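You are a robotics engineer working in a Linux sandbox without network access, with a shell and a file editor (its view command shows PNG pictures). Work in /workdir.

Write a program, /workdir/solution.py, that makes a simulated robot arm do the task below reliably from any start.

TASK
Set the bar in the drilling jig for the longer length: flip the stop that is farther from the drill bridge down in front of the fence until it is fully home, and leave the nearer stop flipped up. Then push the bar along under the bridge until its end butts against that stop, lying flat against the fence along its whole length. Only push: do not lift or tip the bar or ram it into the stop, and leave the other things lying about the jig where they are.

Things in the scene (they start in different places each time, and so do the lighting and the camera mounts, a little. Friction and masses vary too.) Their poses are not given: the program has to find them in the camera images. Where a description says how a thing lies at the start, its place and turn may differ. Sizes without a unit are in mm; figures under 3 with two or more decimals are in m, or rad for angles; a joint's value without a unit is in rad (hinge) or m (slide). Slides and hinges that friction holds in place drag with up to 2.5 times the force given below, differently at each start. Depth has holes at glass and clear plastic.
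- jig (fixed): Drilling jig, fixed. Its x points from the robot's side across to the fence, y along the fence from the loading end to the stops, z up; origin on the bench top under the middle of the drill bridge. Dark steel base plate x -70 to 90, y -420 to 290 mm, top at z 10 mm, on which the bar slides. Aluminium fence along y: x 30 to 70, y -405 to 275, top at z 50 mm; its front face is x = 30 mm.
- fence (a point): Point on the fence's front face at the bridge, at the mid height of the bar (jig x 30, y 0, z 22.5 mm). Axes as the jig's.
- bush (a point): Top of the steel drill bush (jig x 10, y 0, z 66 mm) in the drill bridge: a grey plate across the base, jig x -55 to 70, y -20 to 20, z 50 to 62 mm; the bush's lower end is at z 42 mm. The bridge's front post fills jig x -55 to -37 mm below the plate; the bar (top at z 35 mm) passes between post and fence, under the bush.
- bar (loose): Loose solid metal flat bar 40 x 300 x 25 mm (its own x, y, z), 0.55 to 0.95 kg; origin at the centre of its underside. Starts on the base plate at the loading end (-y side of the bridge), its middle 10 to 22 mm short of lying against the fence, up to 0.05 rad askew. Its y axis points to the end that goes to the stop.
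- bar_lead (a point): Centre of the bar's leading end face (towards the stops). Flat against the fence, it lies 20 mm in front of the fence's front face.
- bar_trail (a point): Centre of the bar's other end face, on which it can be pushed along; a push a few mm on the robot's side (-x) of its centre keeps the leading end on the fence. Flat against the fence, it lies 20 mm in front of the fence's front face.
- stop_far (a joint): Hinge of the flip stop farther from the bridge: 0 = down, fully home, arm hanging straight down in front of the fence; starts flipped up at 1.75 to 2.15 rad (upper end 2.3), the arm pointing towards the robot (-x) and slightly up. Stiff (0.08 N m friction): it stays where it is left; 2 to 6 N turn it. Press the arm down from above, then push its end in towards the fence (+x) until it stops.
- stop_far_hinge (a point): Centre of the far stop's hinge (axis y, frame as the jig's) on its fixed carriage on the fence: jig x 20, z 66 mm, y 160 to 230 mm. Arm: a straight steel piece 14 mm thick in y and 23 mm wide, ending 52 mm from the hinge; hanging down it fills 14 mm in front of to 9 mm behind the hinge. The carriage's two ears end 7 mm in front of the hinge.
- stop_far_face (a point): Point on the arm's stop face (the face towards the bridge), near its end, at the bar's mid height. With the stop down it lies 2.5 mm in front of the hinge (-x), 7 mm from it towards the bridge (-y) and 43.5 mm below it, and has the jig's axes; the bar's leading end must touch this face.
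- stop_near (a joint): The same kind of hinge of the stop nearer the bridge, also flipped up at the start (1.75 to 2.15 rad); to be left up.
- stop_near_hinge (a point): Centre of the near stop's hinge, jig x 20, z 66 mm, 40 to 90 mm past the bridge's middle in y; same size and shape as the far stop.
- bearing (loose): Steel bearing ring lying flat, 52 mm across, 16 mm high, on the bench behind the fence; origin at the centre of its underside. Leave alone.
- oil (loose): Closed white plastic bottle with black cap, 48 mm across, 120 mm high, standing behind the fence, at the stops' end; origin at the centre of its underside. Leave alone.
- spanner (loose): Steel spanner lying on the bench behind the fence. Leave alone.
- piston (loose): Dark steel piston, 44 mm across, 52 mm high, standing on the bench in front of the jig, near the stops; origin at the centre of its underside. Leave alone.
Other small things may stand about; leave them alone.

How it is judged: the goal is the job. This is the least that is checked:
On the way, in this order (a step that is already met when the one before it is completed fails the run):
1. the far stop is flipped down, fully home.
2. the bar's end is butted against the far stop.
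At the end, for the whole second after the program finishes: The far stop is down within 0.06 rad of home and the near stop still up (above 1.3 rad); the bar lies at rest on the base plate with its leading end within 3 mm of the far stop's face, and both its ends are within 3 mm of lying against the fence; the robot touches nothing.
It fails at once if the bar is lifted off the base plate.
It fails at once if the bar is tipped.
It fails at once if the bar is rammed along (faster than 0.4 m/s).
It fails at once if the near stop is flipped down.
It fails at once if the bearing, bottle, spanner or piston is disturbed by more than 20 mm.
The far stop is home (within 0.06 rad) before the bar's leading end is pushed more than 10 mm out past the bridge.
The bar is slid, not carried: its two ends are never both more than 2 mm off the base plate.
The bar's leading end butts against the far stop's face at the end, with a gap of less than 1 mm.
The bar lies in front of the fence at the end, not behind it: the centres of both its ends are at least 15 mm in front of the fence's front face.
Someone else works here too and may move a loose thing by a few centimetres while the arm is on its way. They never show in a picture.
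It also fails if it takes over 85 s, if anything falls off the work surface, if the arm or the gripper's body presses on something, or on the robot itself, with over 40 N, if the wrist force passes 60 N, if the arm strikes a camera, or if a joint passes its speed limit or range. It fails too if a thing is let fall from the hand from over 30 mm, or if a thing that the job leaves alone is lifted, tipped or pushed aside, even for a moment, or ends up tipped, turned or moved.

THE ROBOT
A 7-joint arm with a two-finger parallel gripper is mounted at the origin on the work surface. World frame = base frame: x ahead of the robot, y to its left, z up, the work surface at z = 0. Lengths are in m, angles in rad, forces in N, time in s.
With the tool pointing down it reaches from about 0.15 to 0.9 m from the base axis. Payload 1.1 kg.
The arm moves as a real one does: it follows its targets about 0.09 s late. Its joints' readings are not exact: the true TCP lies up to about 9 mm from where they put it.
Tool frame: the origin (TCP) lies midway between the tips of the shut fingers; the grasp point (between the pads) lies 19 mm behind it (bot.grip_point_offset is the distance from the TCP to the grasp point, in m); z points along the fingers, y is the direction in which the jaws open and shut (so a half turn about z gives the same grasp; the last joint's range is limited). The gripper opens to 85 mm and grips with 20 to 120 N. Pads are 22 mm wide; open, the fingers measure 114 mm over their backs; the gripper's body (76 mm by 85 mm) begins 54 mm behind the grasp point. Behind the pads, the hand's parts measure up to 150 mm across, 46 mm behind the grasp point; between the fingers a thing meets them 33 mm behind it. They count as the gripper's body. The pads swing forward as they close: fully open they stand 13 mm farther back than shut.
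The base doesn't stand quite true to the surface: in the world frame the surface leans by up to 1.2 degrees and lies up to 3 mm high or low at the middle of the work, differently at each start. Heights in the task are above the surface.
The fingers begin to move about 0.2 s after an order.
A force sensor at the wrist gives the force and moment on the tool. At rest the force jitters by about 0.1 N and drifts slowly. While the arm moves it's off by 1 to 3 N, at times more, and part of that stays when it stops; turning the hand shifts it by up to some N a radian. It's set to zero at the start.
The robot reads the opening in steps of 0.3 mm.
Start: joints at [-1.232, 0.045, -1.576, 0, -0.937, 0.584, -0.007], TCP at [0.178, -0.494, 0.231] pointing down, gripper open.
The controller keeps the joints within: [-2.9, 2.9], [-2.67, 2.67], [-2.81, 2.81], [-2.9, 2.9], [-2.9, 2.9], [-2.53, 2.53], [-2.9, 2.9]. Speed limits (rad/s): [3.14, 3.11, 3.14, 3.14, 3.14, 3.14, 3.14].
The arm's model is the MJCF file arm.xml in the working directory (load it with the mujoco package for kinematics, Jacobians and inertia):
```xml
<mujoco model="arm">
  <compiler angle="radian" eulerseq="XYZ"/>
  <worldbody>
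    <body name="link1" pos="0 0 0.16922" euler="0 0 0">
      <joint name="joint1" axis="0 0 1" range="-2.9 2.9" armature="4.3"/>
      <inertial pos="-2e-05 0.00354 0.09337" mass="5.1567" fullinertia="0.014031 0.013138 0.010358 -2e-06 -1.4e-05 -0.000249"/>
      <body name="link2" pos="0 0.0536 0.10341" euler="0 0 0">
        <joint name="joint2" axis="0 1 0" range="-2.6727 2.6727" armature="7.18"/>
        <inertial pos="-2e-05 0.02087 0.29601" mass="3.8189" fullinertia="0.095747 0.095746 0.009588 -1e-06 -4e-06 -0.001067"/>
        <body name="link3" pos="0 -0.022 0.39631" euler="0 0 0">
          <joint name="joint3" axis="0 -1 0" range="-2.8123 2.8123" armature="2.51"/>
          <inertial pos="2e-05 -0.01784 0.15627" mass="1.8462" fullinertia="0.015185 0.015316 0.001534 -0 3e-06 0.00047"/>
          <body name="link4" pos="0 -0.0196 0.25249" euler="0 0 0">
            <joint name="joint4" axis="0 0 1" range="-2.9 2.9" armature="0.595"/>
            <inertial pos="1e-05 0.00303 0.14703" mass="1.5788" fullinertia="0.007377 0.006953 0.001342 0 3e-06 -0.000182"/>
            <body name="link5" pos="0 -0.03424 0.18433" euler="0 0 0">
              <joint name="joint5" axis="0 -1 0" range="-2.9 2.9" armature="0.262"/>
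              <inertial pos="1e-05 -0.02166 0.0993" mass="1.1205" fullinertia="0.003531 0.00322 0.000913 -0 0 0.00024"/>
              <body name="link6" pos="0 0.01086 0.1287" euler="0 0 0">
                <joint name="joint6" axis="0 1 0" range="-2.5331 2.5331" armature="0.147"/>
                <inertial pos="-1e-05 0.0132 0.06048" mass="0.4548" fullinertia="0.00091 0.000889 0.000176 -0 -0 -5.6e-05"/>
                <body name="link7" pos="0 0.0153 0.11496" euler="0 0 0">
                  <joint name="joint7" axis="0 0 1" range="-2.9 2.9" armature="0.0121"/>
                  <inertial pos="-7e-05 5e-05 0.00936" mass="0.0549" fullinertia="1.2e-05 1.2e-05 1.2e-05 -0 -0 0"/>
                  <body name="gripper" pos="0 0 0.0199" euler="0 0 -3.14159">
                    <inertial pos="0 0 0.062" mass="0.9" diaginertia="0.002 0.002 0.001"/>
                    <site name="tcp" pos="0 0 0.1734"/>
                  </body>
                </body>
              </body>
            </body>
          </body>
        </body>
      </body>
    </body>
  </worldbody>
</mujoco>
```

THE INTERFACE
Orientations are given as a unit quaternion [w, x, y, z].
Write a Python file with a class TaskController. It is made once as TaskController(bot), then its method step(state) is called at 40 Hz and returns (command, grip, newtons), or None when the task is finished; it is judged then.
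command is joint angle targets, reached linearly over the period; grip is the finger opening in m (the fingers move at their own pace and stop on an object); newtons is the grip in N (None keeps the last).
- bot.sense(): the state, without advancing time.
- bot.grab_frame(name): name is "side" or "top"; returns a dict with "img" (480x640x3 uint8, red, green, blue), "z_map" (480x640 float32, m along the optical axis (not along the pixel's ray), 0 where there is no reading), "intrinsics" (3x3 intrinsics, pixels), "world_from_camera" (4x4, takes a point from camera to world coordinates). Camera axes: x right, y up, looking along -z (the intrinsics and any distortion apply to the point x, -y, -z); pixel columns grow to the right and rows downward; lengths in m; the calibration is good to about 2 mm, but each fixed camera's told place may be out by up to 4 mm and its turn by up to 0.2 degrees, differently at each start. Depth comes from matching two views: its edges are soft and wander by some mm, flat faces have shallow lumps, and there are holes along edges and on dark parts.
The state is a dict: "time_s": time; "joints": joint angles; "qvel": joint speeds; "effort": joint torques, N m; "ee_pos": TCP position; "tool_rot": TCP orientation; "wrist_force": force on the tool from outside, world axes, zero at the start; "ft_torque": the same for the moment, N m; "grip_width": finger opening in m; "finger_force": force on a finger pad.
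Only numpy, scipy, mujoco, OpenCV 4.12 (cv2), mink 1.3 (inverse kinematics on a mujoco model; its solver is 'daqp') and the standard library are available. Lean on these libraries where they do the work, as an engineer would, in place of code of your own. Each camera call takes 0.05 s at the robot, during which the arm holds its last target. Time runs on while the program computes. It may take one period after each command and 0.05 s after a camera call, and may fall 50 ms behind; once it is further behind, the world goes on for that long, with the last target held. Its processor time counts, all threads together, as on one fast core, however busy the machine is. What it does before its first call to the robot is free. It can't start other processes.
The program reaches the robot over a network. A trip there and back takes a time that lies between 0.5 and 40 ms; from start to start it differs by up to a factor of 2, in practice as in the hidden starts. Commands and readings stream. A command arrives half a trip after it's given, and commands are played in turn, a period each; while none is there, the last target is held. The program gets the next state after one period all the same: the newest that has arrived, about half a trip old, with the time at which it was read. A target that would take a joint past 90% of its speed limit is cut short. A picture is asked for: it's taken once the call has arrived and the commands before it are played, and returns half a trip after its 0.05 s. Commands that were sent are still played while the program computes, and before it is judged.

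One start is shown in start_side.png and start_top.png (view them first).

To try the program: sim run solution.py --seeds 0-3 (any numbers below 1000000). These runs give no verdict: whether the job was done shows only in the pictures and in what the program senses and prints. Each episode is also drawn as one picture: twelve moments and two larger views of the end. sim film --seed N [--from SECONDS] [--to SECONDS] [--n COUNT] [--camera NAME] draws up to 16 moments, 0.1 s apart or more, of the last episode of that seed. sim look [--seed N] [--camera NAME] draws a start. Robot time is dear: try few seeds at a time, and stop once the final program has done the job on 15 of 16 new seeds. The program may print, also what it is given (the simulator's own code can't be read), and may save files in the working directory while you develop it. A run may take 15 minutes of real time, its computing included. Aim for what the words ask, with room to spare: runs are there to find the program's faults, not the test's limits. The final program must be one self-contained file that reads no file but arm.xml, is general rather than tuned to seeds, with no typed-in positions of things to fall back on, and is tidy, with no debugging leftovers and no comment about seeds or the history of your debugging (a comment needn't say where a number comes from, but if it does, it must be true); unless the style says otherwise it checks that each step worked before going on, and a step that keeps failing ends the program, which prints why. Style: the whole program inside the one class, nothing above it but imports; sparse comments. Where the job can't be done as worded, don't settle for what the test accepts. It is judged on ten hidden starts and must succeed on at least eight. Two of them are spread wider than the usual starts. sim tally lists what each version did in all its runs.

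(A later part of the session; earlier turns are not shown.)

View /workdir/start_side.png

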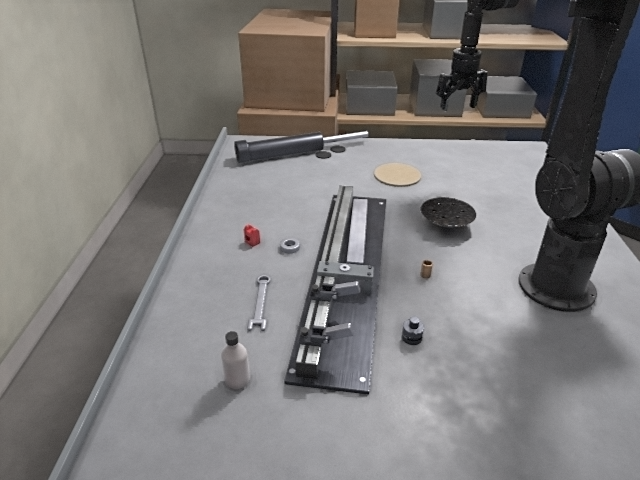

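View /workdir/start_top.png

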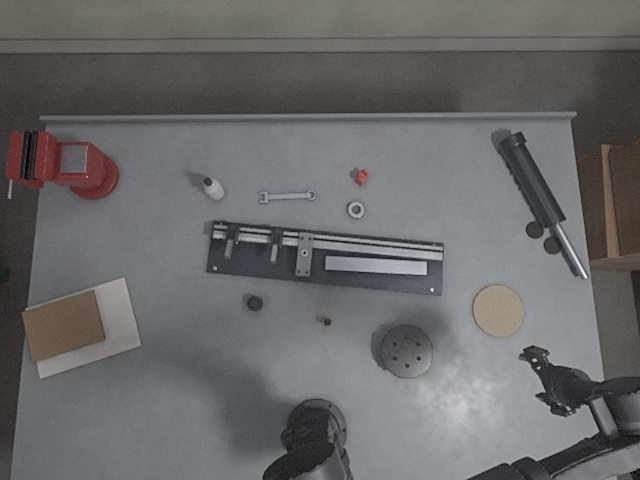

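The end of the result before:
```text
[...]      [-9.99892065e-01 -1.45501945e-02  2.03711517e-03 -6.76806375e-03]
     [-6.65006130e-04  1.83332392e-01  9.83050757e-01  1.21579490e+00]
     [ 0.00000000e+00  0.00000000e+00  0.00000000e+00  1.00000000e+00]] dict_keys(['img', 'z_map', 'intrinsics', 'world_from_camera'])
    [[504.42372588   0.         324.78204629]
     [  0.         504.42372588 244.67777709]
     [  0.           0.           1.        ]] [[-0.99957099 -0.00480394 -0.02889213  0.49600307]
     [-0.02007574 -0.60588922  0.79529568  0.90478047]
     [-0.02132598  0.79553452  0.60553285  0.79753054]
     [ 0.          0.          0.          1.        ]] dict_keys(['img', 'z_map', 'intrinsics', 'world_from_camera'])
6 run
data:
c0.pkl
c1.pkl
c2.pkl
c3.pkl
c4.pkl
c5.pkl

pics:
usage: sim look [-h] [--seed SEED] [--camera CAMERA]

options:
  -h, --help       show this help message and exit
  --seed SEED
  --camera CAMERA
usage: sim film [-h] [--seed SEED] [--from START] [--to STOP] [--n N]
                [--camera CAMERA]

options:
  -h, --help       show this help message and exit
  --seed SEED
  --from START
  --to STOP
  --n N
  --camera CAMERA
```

```bash
cd /workdir; cat > v.py <<'E'
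import numpy as np, pickle, cv2, sys
def cloud(f,z=None):
    K=f['intrinsics'];T=f['world_from_camera']; z=f['z_map'] if z is None else z
    v,u=np.mgrid[:480,:640]
    p=np.stack([(u-K[0,2])/K[0,0]*z,-(v-K[1,2])/K[1,1]*z,-z],-1)
    return p@T[:3,:3].T+T[:3,3]
if __name__=='__main__':
  rows=[]
  for k in range(3):
    fr,_=pickle.load(open(f'data/c{k}.pkl','rb'))
    f=fr[0]['top'];P=cloud(f)
    h=cv2.applyColorMap(np.clip((P[...,2]+.015)/.11*255,0,255).astype('u1'),cv2.COLORMAP_TURBO);h[f['z_map']==0]=0
    s=np.s_[195:315,180:470]
    rows.append(np.hstack([cv2.resize(a[s],None,fx=3,fy=3,interpolation=cv2.INTER_NEAREST) for a in (f['img'][...,::-1],h)]))
    z=np.stack([g['top']['z_map'] for g in fr]);ok=(z>0).all(0);print(np.median(z.std(0)[ok]),ok.mean(),(z>0).any(0).mean())
  cv2.imwrite('pics/t.png',np.vstack(rows))
  rows=[]
  for k in range(2):
    fr,_=pickle.load(open(f'data/c{k}.pkl','rb'))
    f=fr[0]['side'];P=cloud(f)
    h=cv2.applyColorMap(np.clip((P[...,2]+.015)/.11*255,0,255).astype('u1'),cv2.COLORMAP_TURBO);h[f['z_map']==0]=0
    s=np.s_[160:420,250:430]
    rows.append(np.hstack([cv2.resize(a[s],None,fx=3,fy=3,interpolation=cv2.INTER_NEAREST) for a in (f['img'][...,::-1],h)]))
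  cv2.imwrite('pics/s.png',np.hstack(rows))
E
python v.py
```

View /workdir/pics/t.png

View /workdir/pics/s.png

```text
0.0023561716 0.9568359375 0.9920638020833333
0.0022671598 0.955673828125 0.9925716145833333
0.0023450265 0.9544596354166667 0.9925944010416666
```

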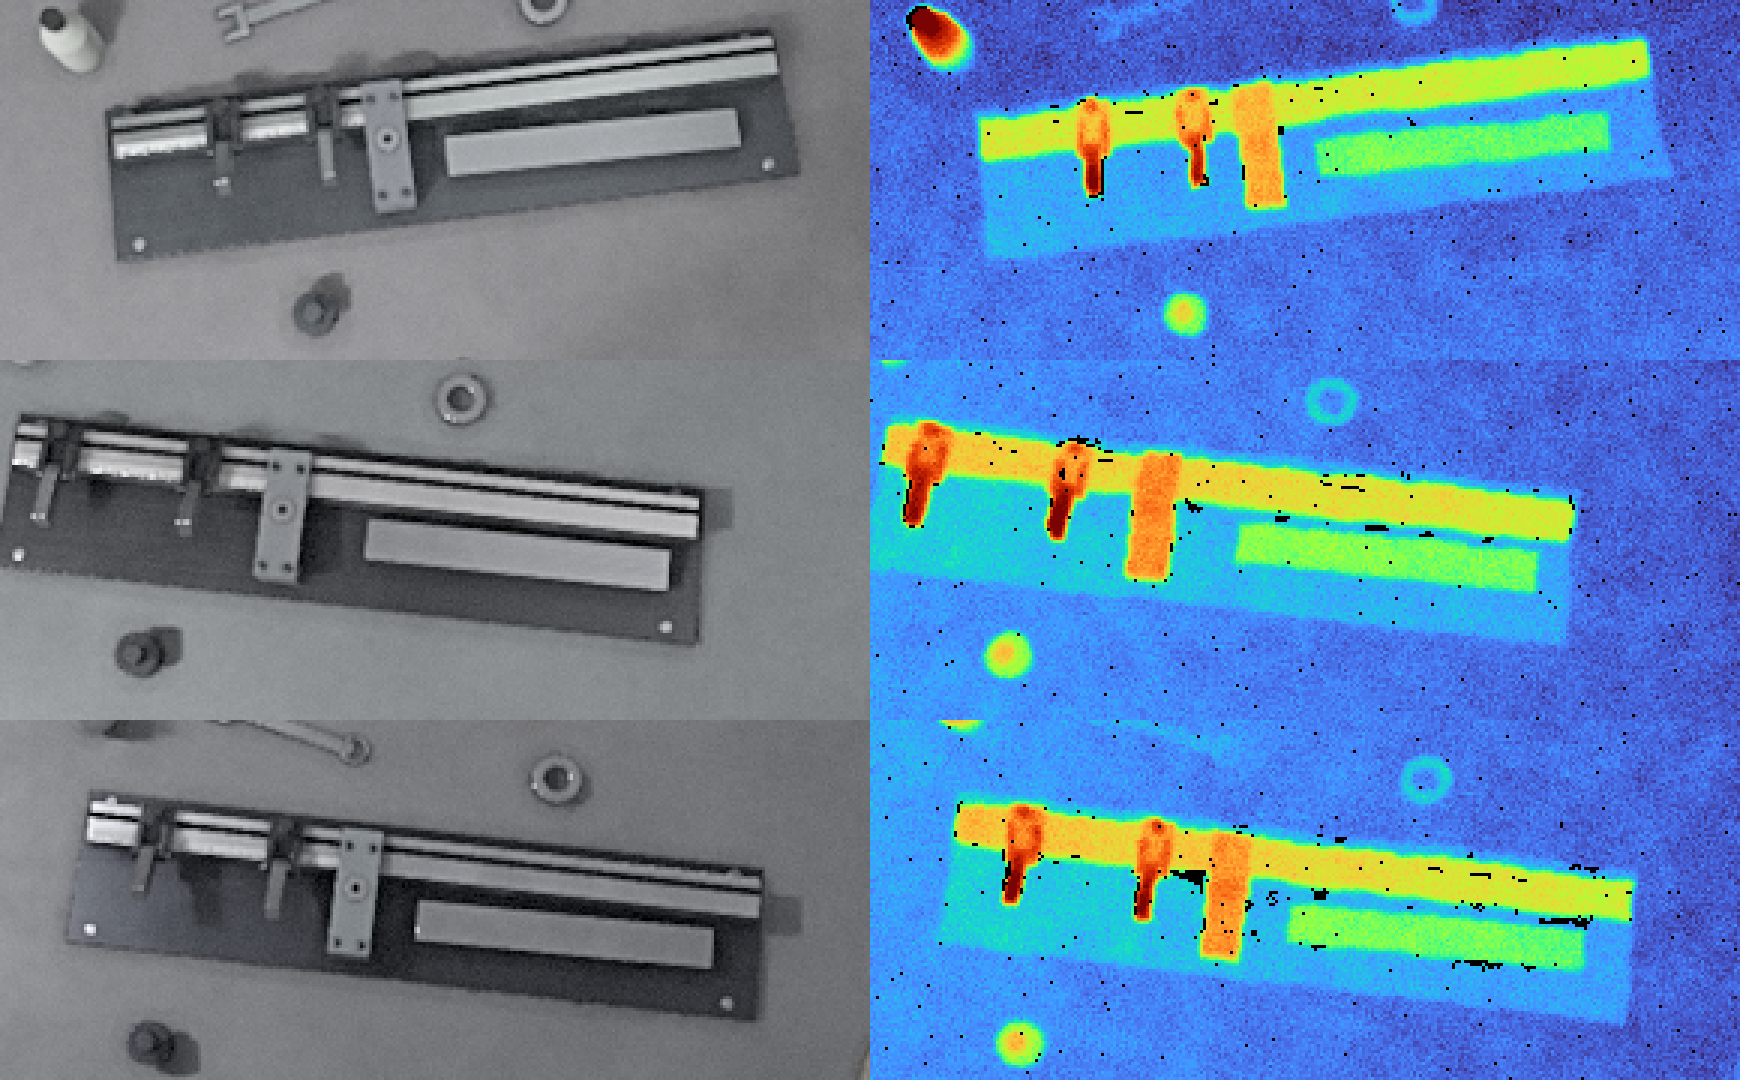

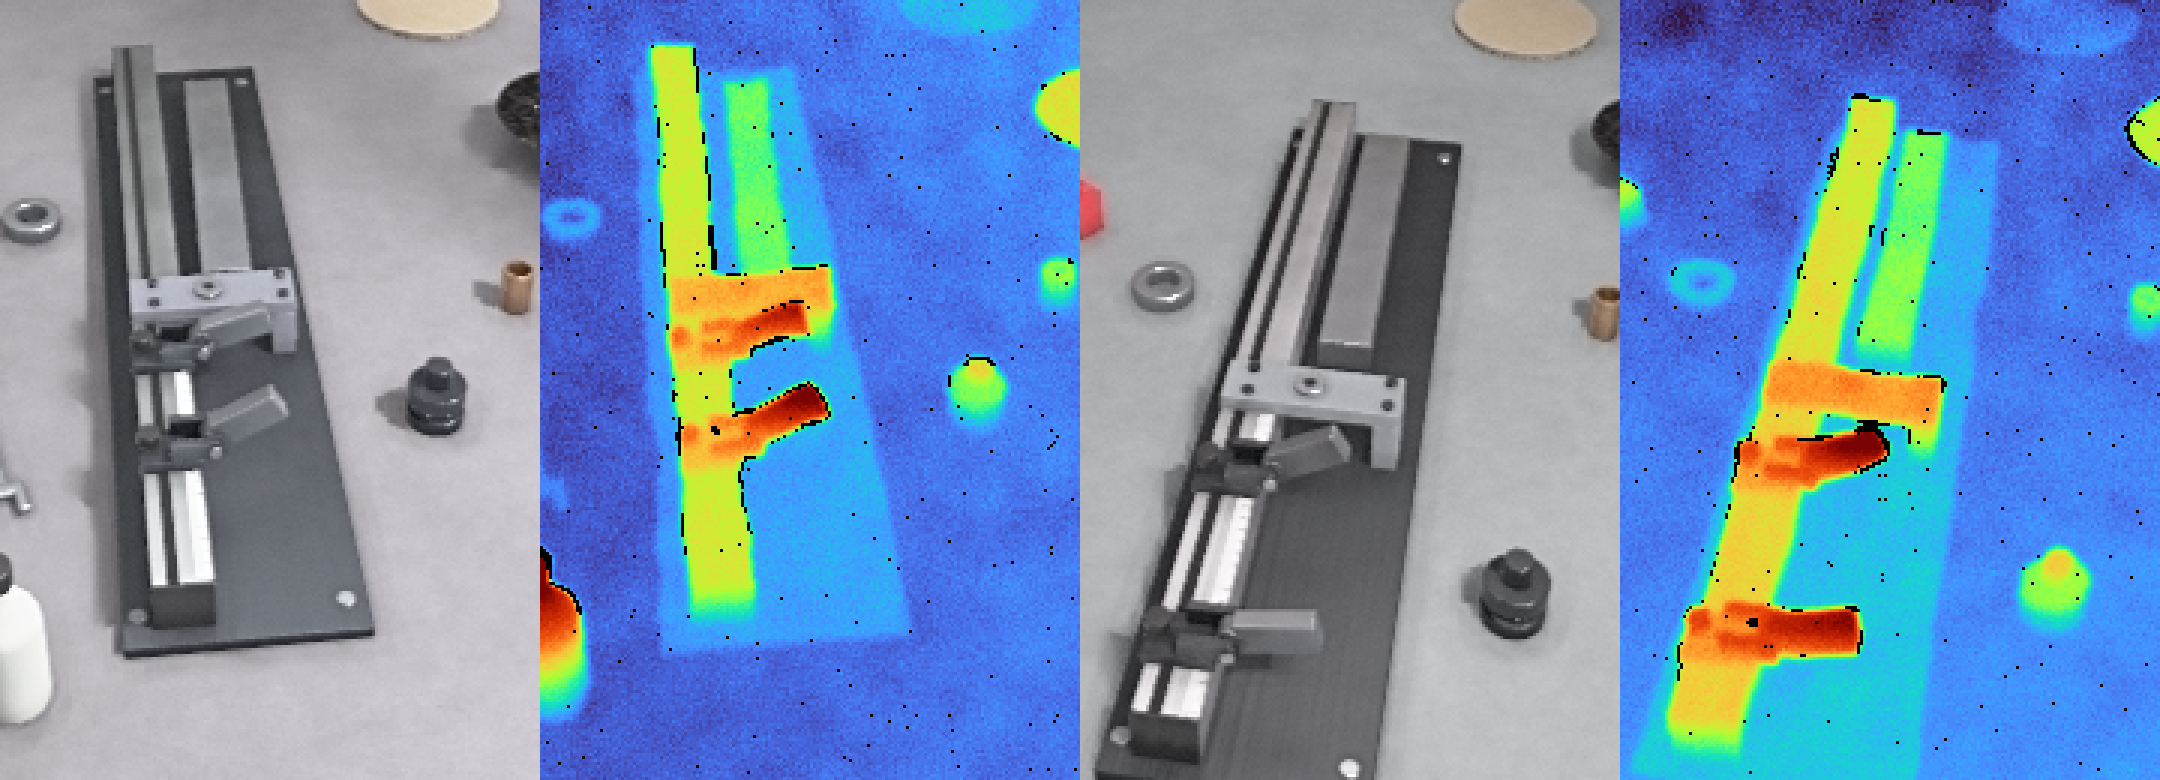

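```bash
cd /workdir; cat > solution.py <<'E'
import cv2
import mink
import mujoco
import numpy as np
from scipy.spatial.transform import Rotation, Slerp


class TaskController:
    """Flips the far stop home, then slides the bar along the fence until it butts against it.

    Positions are in mm in the jig's frame. The top camera finds that frame, and three light
    touches on the drill bridge tie it to the arm's own readings.
    """

    DT = 0.025
    TRIES = 3
    DEADLINE = 81.0

    PLATE_TOP = 10.0
    FENCE_FACE, FENCE_MID, FENCE_TOP, FENCE_ENDS = 30.0, 50.0, 50.0, (-405.0, 275.0)
    BRIDGE_FRONT, BRIDGE_SIDE, BRIDGE_TOP = -55.0, -20.0, 62.0
    BAR_WIDTH, BAR_LENGTH, BAR_TOP = 40.0, 300.0, 35.0
    HINGE_X, HINGE_Z, ARM_FRONT, ARM_HALF = 20.0, 66.0, 14.0, 7.0
    NEAR_SPAN, FAR_SPAN = (26.0, 120.0), (130.0, 265.0)

    PAD_HALF, TIP_HALF = 11.0, 7.0
    SAFE_Z, PUSH_Z, LOOK_X = 150.0, 18.0, -170.0
    FLIP_LEAN, FLIP_RADIUS = np.radians(30), 39.0

    def __init__(self, bot):
        self.model = mujoco.MjModel.from_xml_path("arm.xml")
        self.config = mink.Configuration(self.model)
        self.tcp_task = mink.FrameTask("tcp", "site", position_cost=1.0, orientation_cost=0.5)
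        self.posture = mink.PostureTask(self.model, cost=0.002)
        self.limits = [mink.ConfigurationLimit(self.model)]
        self.bot = bot
        self.state = None
        self.axes, self.origin = np.eye(3), np.zeros(3)
        self.offset = np.zeros(3)
        self.forces = []
        self.leaving = False
        self.plan = self.run()

    def step(self, state):
        self.state = state
        self.forces = self.forces[-7:] + [np.array(state["wrist_force"])]
        joints = next(self.plan, None)
        return None if joints is None else (joints, 0.0, 60.0)

    # The job

    def run(self):
        self.config.update(np.array(self.state["joints"]))
        self.posture.set_target_from_configuration(self.config)
        started = False
        try:
            yield from self.survey()
            started = True
            yield from self.touch_off()
            yield from self.lower_far_stop()
            yield from self.set_bar()
            print("Done: the far stop is home and the bar is butted against it, along the fence.")
        except RuntimeError as error:
            print(f"Gave up: {error}")
            self.leaving = True
            if started:
                yield from self.rise()
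        yield from self.hold(0.2)

    def survey(self):
        for _ in range(self.TRIES):
            cloud = self.scan(5)
            if self.find_jig(cloud):
                points = self.to_jig(cloud)
                self.far_y = self.find_raised_stop(points, self.FAR_SPAN)
                self.near_y = self.find_raised_stop(points, self.NEAR_SPAN)
                if self.far_y is not None and self.near_y is not None:
                    return
            yield from self.hold(0.3)
        raise RuntimeError("the jig with its two raised stops was not found in the pictures")

    def touch_off(self):
        """Measure where the arm's readings put the bridge's top, side and front."""
        upright = self.hand(np.pi / 2)
        low = self.BRIDGE_TOP - 8
        side = self.BRIDGE_SIDE - self.PAD_HALF
        front = self.BRIDGE_FRONT - self.TIP_HALF
        yield from self.travel([-30, -12, self.SAFE_Z], upright)
        for axis, sign, expected, approach in (
            (2, -1, self.BRIDGE_TOP, [[-30, -12, self.BRIDGE_TOP + 18]]),
            (1, 1, side, [[-30, side - 16, low + 18], [-30, side - 16, low]]),
            (0, 1, front, [[front - 16, side - 8, low], [front - 16, -8, low]]),
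        ):
            for point in approach:
                if not (yield from self.move(point, speed=120, guard=10)):
                    raise RuntimeError("the hand met something on its way round the bridge")
            direction = sign * np.eye(3)[axis]
            contact = yield from self.feel(direction, 36, force=4)
            if contact is None:
                raise RuntimeError("the bridge was not felt where the camera saw it")
            self.offset[axis] += contact[axis] - expected
            yield from self.move(self.target() - 7 * direction, speed=80)
        print("offset", self.offset, self.state["time_s"])
        yield from self.rise()

    def lower_far_stop(self):
        leaning = self.hand(np.pi / 2, lean=self.FLIP_LEAN)
        home_x = self.HINGE_X - self.ARM_FRONT - self.TIP_HALF * np.cos(self.FLIP_LEAN)
        for _ in range(self.TRIES):
            arc = [self.flip_point(angle) for angle in np.linspace(2.3, 0.25, 42)]
            yield from self.travel([arc[0][0], self.far_y, self.SAFE_Z], leaning)
            contact = None
            if (yield from self.move(arc[0], speed=100, guard=10)):
                if (yield from self.follow(arc, speed=40, guard=20)):
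                    contact = yield from self.feel([1, 0, 0], 20, force=14)
            print("home", contact, home_x, self.state["time_s"])
            yield from self.move(self.target() + [-12, 0, 4], speed=60)
            points = yield from self.look()
            self.check_near_stop(points)
            felt_home = contact is not None and abs(contact[0] - home_x) < 4
            if felt_home and not self.sticks_out(points):
                self.points = points
                return
            self.far_y = self.find_raised_stop(points, self.FAR_SPAN) or self.far_y
        raise RuntimeError("the far stop would not go fully home")

    def flip_point(self, angle):
        """TCP position with the fingertips on the stop arm's front face at this hinge angle."""
        along = np.array([-np.sin(angle), 0, -np.cos(angle)])
        normal = np.array([-np.cos(angle), 0, np.sin(angle)])
        hinge = np.array([self.HINGE_X, self.far_y, self.HINGE_Z])
        return hinge + self.FLIP_RADIUS * along + (self.ARM_FRONT + self.TIP_HALF) * normal

    def set_bar(self):
        points = self.points
        butted = False
        for _ in range(2 * self.TRIES + 1):
            bar = self.find_bar(points)
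            print("bar", bar, self.state["time_s"])
            if bar is None:
                pass
            elif max(bar["gaps"]) > 2.5:
                butted = False
                yield from self.seat_bar(bar)
            elif butted and abs(bar["trail"] - self.final_trail()) < 6:
                if self.sticks_out(points):
                    raise RuntimeError("the far stop has come up again")
                return
            else:
                butted = yield from self.slide_bar(bar)
            points = yield from self.look()
            self.check_near_stop(points)
        raise RuntimeError("the bar was not seen lying against both the fence and the stop")

    def final_trail(self):
        return self.far_y - self.ARM_HALF - self.BAR_LENGTH

    def seat_bar(self, bar):
        """Push the bar sideways until it bears on the fence."""
        y = min(bar["trail"] + self.BAR_LENGTH / 2, self.BRIDGE_SIDE - 45)
        gap = np.interp(y - bar["trail"], [0, self.BAR_LENGTH], bar["gaps"])
        seated_x = self.FENCE_FACE - self.BAR_WIDTH - self.PAD_HALF
        start = np.array([seated_x - gap - 10, y, self.PUSH_Z])
        if not (yield from self.descend(start, self.hand(0, lean=0.05))):
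            return
        contact = None
        if (yield from self.move([seated_x - 6, y, self.PUSH_Z], speed=30, guard=15)):
            contact = yield from self.feel([1, 0, 0], 14, force=13)
        print("seat", contact, seated_x, self.state["time_s"])
        yield from self.move(self.target() - [8, 0, 0], speed=60)

    def slide_bar(self, bar):
        """Push the bar along by its end; True if it was felt to butt against the far stop."""
        x = self.FENCE_FACE - self.BAR_WIDTH / 2 - 4
        butt_y = self.final_trail() - self.TIP_HALF
        start = np.array([x - 2, bar["trail"] - self.TIP_HALF - 16, self.PUSH_Z])
        # The hand is turned a little so that it steers the leading end towards the fence.
        if not (yield from self.descend(start, self.hand(-0.04))):
            return False
        contact = None
        meet = [x - 2, min(start[1] + 22, butt_y - 8), self.PUSH_Z]
        if (yield from self.move(meet, speed=30, guard=16)):
            if (yield from self.move([x + 1, butt_y - 8, self.PUSH_Z], speed=70, guard=18)):
                contact = yield from self.feel([0, 1, 0], 18, force=8)
        print("butt", contact, butt_y, self.state["time_s"])
        yield from self.move(self.target() - [0, 10, 0], speed=40)
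        return contact is not None and abs(contact[1] - butt_y) < 6

    def check_near_stop(self, points):
        if self.find_raised_stop(points, self.NEAR_SPAN) is None:
            raise RuntimeError("the near stop is no longer seen standing up")

    # Seeing

    def scan(self, count):
        """World points from the top camera's depth, averaged over several frames."""
        frames = [self.bot.grab_frame("top") for _ in range(count)]
        depths = np.stack([frame["z_map"] for frame in frames])
        readings = (depths > 0).sum(axis=0)
        rows, cols = np.nonzero(readings)
        z = depths.sum(axis=0)[rows, cols] / readings[rows, cols]
        k, pose = frames[0]["intrinsics"], frames[0]["world_from_camera"]
        local = np.stack([(cols - k[0, 2]) / k[0, 0] * z, (k[1, 2] - rows) / k[1, 1] * z, -z], 1)
        world = 1000 * (local @ pose[:3, :3].T + pose[:3, 3])
        in_reach = (world[:, 0] > 100) & (np.hypot(world[:, 0], world[:, 1]) < 950)
        return world[in_reach & (np.abs(world[:, 2]) < 160)]

    def to_jig(self, world):
        return (world - self.origin) @ self.axes

    @staticmethod
    def inside(points, x, y, z):
        low, high = np.array([x, y, z], float).T
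        return points[((points > low) & (points < high)).all(axis=1)]

    @staticmethod
    def blobs(points, cell=4.0):
        """Split points into groups that hang together in plan view, largest first."""
        if len(points) == 0:
            return []
        cells = ((points[:, :2] - points[:, :2].min(axis=0)) / cell).astype(int)
        grid = np.zeros(cells.max(axis=0) + 1, np.uint8)
        grid[tuple(cells.T)] = 1
        labels = cv2.connectedComponents(grid)[1][tuple(cells.T)]
        sizes = np.bincount(labels)
        return [points[labels == i] for i in np.argsort(-sizes) if sizes[i] >= 12]

    def find_jig(self, cloud):
        bench = cloud[::7]
        plane = np.zeros(3)
        for band in (25, 12, 6, 4, 4):
            flat = bench[np.abs(bench[:, 2] - bench[:, :2] @ plane[:2] - plane[2]) < band]
            plane = np.linalg.lstsq(np.c_[flat[:, :2], np.ones(len(flat))], flat[:, 2])[0]
        up = np.array([-plane[0], -plane[1], 1.0])
        tilt = Rotation.align_vectors([up], [[0, 0, 1]])[0].as_matrix()
        level = (cloud - [0, 0, plane[2]]) @ tilt
        for blob in self.blobs(level[level[:, 2] > self.FENCE_TOP - 7]):
            top = blob[np.abs(blob[:, 2] - self.FENCE_TOP) < 6]
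            if len(top) < 500:
                continue
            along = cv2.fitLine(top[:, :2].astype("f4"), cv2.DIST_HUBER, 0, 0.01, 0.001)[:2, 0]
            centre = np.append(np.median(top[:, :2], axis=0), 0)
            across = np.array([along[1], -along[0], 0.0])
            across *= np.sign(across @ centre)
            self.axes, self.origin = tilt, np.array([0, 0, plane[2]])
            self.shift_frame(centre, np.arctan2(across[1], across[0]))
            ends = np.percentile(self.to_jig(blob @ tilt.T + [0, 0, plane[2]])[:, 1], [0.3, 99.7])
            if abs(np.ptp(ends) - np.ptp(self.FENCE_ENDS)) > 40:
                continue
            self.shift_frame([-self.FENCE_MID, ends.mean() - np.mean(self.FENCE_ENDS), 0], 0)
            if self.refine_jig(cloud):
                return True
        return False

    def refine_jig(self, cloud):
        """Centre the frame on the top faces of the fence and the bridge."""
        for _ in range(3):
            points = self.to_jig(cloud)
            fence = self.inside(points, (20, 80), (-395, 268), (43, 56))
            raised = self.inside(points, (32, 68), (-395, 268), (58, 110))
            covered = np.bincount(((raised[:, 1] + 400) // 6).astype(int), minlength=115) > 3
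            covered = np.convolve(covered, np.ones(3), "same") > 0
            fence = fence[~covered[((fence[:, 1] + 400) // 6).astype(int)]]
            bridge = self.inside(points, (-52, -5), (-30, 28), (55, 68))
            if len(fence) < 500 or len(bridge) < 80:
                return False
            slope, x = np.polyfit(fence[:, 1], fence[:, 0], 1)
            z = np.median(fence[:, 2]) - self.FENCE_TOP
            self.shift_frame([x - self.FENCE_MID, bridge[:, 1].mean(), z], -np.arctan(slope))
        return True

    def shift_frame(self, shift, turn):
        self.origin = self.origin + self.axes @ shift
        self.axes = self.axes @ Rotation.from_euler("z", turn).as_matrix()

    def find_raised_stop(self, points, span):
        """The y of a stop arm that points out over the base plate, or None."""
        arms = self.blobs(self.inside(points, (-40, 2), span, (70, 120)))
        return arms[0][:, 1].mean() if arms else None

    def sticks_out(self, points):
        span = (self.far_y - 6, self.far_y + 12)
        return len(self.inside(points, (-40, -4), span, (42, 120))) > 5

    def find_bar(self, points):
        """The y of the bar's trailing end and the gaps of its two ends to the fence, or None."""
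        top = self.inside(points, (-90, 26), (-470, self.far_y - 10), (27, 42))
        top = top[(top[:, 1] < self.BRIDGE_SIDE - 6) | (top[:, 1] > 8 - self.BRIDGE_SIDE)]
        top = top[np.abs(top[:, 1] - self.near_y) > 22]
        parts = [b for b in self.blobs(top[top[:, 0] < 20]) if np.ptp(b[:, 0]) > 20]
        loading = [b for b in parts if b[:, 1].mean() < 0 and len(b) > 60]
        if not loading:
            return None
        trail = np.percentile(loading[0][:, 1], 1) - 0.01 * np.ptp(loading[0][:, 1])
        body = np.vstack([loading[0]] + [b for b in parts if b[:, 1].mean() > 0])
        edge = []
        for y in np.arange(trail + 5, trail + self.BAR_LENGTH - 14, 10):
            strip = body[np.abs(body[:, 1] - y - 5) < 5]
            if len(strip) > 15:
                edge.append([y + 5, np.sort(strip[:, 0])[:3].mean()])
        if len(edge) < 8:
            return None
        line = np.polyfit(*np.array(edge).T, 1)
        fronts = np.polyval(line, [trail, trail + self.BAR_LENGTH])
        return {"trail": trail, "gaps": self.FENCE_FACE - self.BAR_WIDTH - fronts}

    def look(self):
        """Draw the arm back out of the top camera's view of the jig and scan it."""
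        yield from self.rise()
        yield from self.move([self.LOOK_X, self.target()[1], self.SAFE_Z], self.hand(0), speed=400)
        yield from self.hold(0.1)
        return self.to_jig(self.scan(4))

    # Moving

    def hand(self, turn, lean=0.0):
        """Fingers down, jaws along the fence at turn 0, tips leaning towards the fence."""
        return Rotation.from_matrix(self.axes) * Rotation.from_euler("xzy", [np.pi, turn, -lean])

    def target(self):
        pose = self.config.get_transform_frame_to_world("tcp", "site")
        return self.to_jig(1000 * pose.translation()) - self.offset

    def target_rotation(self):
        pose = self.config.get_transform_frame_to_world("tcp", "site")
        return Rotation.from_matrix(pose.rotation().as_matrix())

    def position(self):
        return self.to_jig(1000 * np.array(self.state["ee_pos"])) - self.offset

    def force(self, samples=2):
        return np.mean(self.forces[-samples:], axis=0) @ self.axes

    def command(self, point, rotation):
        if self.state["time_s"] > self.DEADLINE and not self.leaving:
            raise RuntimeError("time has run out")
        world = (self.origin + self.axes @ (point + self.offset)) / 1000
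        turn = mink.SO3.from_matrix(rotation.as_matrix())
        self.tcp_task.set_target(mink.SE3.from_rotation_and_translation(turn, world))
        for _ in range(2):
            velocity = mink.solve_ik(self.config, [self.tcp_task, self.posture], self.DT, "daqp",
                                     damping=1e-4, limits=self.limits)
            self.config.integrate_inplace(velocity, self.DT)
        return self.config.q.copy()

    def hold(self, seconds):
        for _ in range(round(seconds / self.DT)):
            yield self.config.q.copy()

    def follow(self, points, rotation=None, speed=100.0, guard=None):
        """Move smoothly through points; False if the force changed by more than guard."""
        path = np.vstack([self.target(), points])
        marks = np.r_[0, np.cumsum(np.linalg.norm(np.diff(path, axis=0), axis=1) + 1e-9)]
        first = self.target_rotation()
        last = first if rotation is None else rotation
        turning = Slerp([0, 1], Rotation.concatenate([first, last]))
        cruise = max(marks[-1] / speed, (last * first.inv()).magnitude() / 1.6, 0.1)
        ramp = min(cruise, 0.2 + speed / 1000)
        window = np.hanning(round(ramp / self.DT) + 4)[1:-1]
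        rates = np.convolve(np.ones(int(np.ceil(cruise / self.DT))), window)
        baseline = self.force(6)
        for share in np.minimum(np.cumsum(rates) / rates.sum(), 1.0):
            if guard and np.linalg.norm(self.force() - baseline) > guard:
                print("guard", self.position(), self.force() - baseline)
                yield self.command(self.position(), turning(share))
                return False
            point = np.array([np.interp(share * marks[-1], marks, column) for column in path.T])
            yield self.command(point, turning(share))
        return True

    def move(self, point, rotation=None, speed=100.0, guard=None):
        return (yield from self.follow([point], rotation, speed, guard))

    def rise(self):
        yield from self.move([*self.target()[:2], self.SAFE_Z], speed=300)

    def travel(self, point, rotation):
        yield from self.move(point, rotation, speed=400)

    def descend(self, point, rotation):
        """Bring the fingers down beside the bar; False if they land on something."""
        yield from self.travel([*point[:2], self.SAFE_Z], rotation)
        yield from self.move([*point[:2], self.BAR_TOP + 12], speed=250)
        yield from self.hold(0.2)
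        return (yield from self.move(point, speed=25, guard=6))

    def feel(self, direction, reach, force, speed=8.0):
        """Creep until the opposing force has risen by force; where that was, or None."""
        direction = np.array(direction, float)
        yield from self.hold(0.25)
        start, rotation, baseline = self.target(), self.target_rotation(), self.force(4)
        for distance in np.arange(0, reach, speed * self.DT):
            if (baseline - self.force()) @ direction > force:
                return self.position()
            yield self.command(start + distance * direction, rotation)
        return None
E
cat > off.py <<'E'
import numpy as np,pickle,cv2,time,glob
from solution import TaskController as T
np.set_printoptions(precision=1,suppress=True)
class B:
    def __init__(s,fr): s.fr=fr;s.i=0
    def grab_frame(s,n): s.i+=1; return s.fr[s.i%len(s.fr)][n]
rows=[]
for k in range(6):
    fr,_=pickle.load(open(f'data/c{k}.pkl','rb'))
    c=T(B(fr));t=time.time();cl=c.scan(4);ok=c.find_jig(cl);P=c.to_jig(cl)
    c.far_y=c.find_raised_stop(P,c.FAR_SPAN);c.near_y=c.find_raised_stop(P,c.NEAR_SPAN)
    bar=c.find_bar(P)
    print(ok,c.origin,np.degrees(np.arctan2(c.axes[1,0],c.axes[0,0])),c.axes[:,2]*1000,c.far_y,c.near_y,bar,c.sticks_out(P),time.time()-t)
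    print('  z',[np.median(c.inside(P,*b,(-20,90))[:,2]).round(1) for b in (((-60,-45),(-400,-300)),((-60,-40),(150,280)),((-45,-10),(-12,12)),((35,65),(-400,-300)),((35,65),(-130,-30)))])
    f=fr[0]['top'];img=np.mean([g['top']['img'] for g in fr],0).astype('u1')[...,::-1];S=6
    im=cv2.resize(img,None,fx=S,fy=S,interpolation=cv2.INTER_CUBIC)
    def pr(p):
        w=(np.array(p,float)@c.axes.T+c.origin)/1000;M=f['world_from_camera'];l=(w-M[:3,3])@M[:3,:3];K=f['intrinsics']
        return ((np.c_[K[0,2]+K[0,0]*l[:,0]/-l[:,2],K[1,2]+K[1,1]*l[:,1]/l[:,2]]+.5)*S).astype(int)
    def box(x0,x1,y0,y1,z): cv2.polylines(im,[pr([[x0,y0,z],[x1,y0,z],[x1,y1,z],[x0,y1,z]])],True,(0,0,255),1)
    box(30,70,-405,275,50);box(-55,70,-20,20,62);box(-70,90,-420,290,10)
    for y in (c.far_y,c.near_y): box(-25,20,y-7,y+7,92)
    g=bar['gaps'];t=bar['trail'];cv2.polylines(im,[pr([[-10-g[0],t,35],[30-g[0],t,35],[30-g[1],t+300,35],[-10-g[1],t+300,35]])],True,(0,255,0),1)
    u,v=pr([[10,-65,30]])[0];rows.append(im[v-270:v+270,u-800:u+800])
cv2.imwrite('pics/t.png',np.vstack(rows[:3]))
E
python off.py
```

View /workdir/pics/t.png

```text
True [532.   23.7  -2.2] 6.207903511090077 [ 18.2  -3.  999.8] 163.90237912685686 62.337987479415965 {'trail': np.float64(-355.7990465263292), 'gaps': array([24.1, 15.9])} True 0.17293286323547363
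  z [np.float64(10.2), np.float64(10.1), np.float64(63.0), np.float64(50.1), np.float64(51.0)]
True [522.9 114.9   3.3] -6.808702733314741 [  0.9 -12.5 999.9] 225.6558595711655 86.40403285550352 {'trail': np.float64(-379.8783341575287), 'gaps': array([ 9.5, 11.5])} True 0.1557304859161377
  z [np.float64(11.0), np.float64(10.5), np.float64(61.5), np.float64(49.9), np.float64(50.9)]
True [503.9  45.9   2.5] -5.498088704303499 [ -5.9 -13.9 999.9] 203.79702061139668 76.9618917753971 {'trail': np.float64(-363.38903719590013), 'gaps': array([11.8, 16.2])} True 0.16825222969055176
  z [np.float64(11.8), np.float64(10.6), np.float64(61.8), np.float64(50.1), np.float64(50.8)]
True [576.3 -53.1   0.2] 1.1232292420316103 [-19.6  -3.7 999.8] 167.22359238771764 59.74505892788165 {'trail': np.float64(-367.412041067672), 'gaps': array([24.3, 12. ])} True 0.15535807609558105
  z [np.float64(10.3), np.float64(10.3), np.float64(61.6), np.float64(50.0), np.float64(50.8)]
True [539.   80.   -1.6] -6.0702922868123235 [ 13.4   3.9 999.9] 199.3808496828255 58.55098720144728 {'trail': np.float64(-361.2312994180377), 'gaps': array([ 3.2, 37.8])} True 0.15993666648864746
  z [np.float64(10.1), np.float64(10.3), np.float64(62.9), np.float64(49.8), np.float64(50.3)]
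True [606.2  19.6  -2.4] -3.0351859729174477 [  1.  -17.8 999.8] 229.3194489300814 57.9477762654717 {'trail': np.float64(-354.9978879916436), 'gaps': array([8.9, 7.1])} True 0.1884138584136963
  z [np.float64(10.0), np.float64(9.2), np.float64(61.4), np.float64(50.2), np.float64(50.0)]
```

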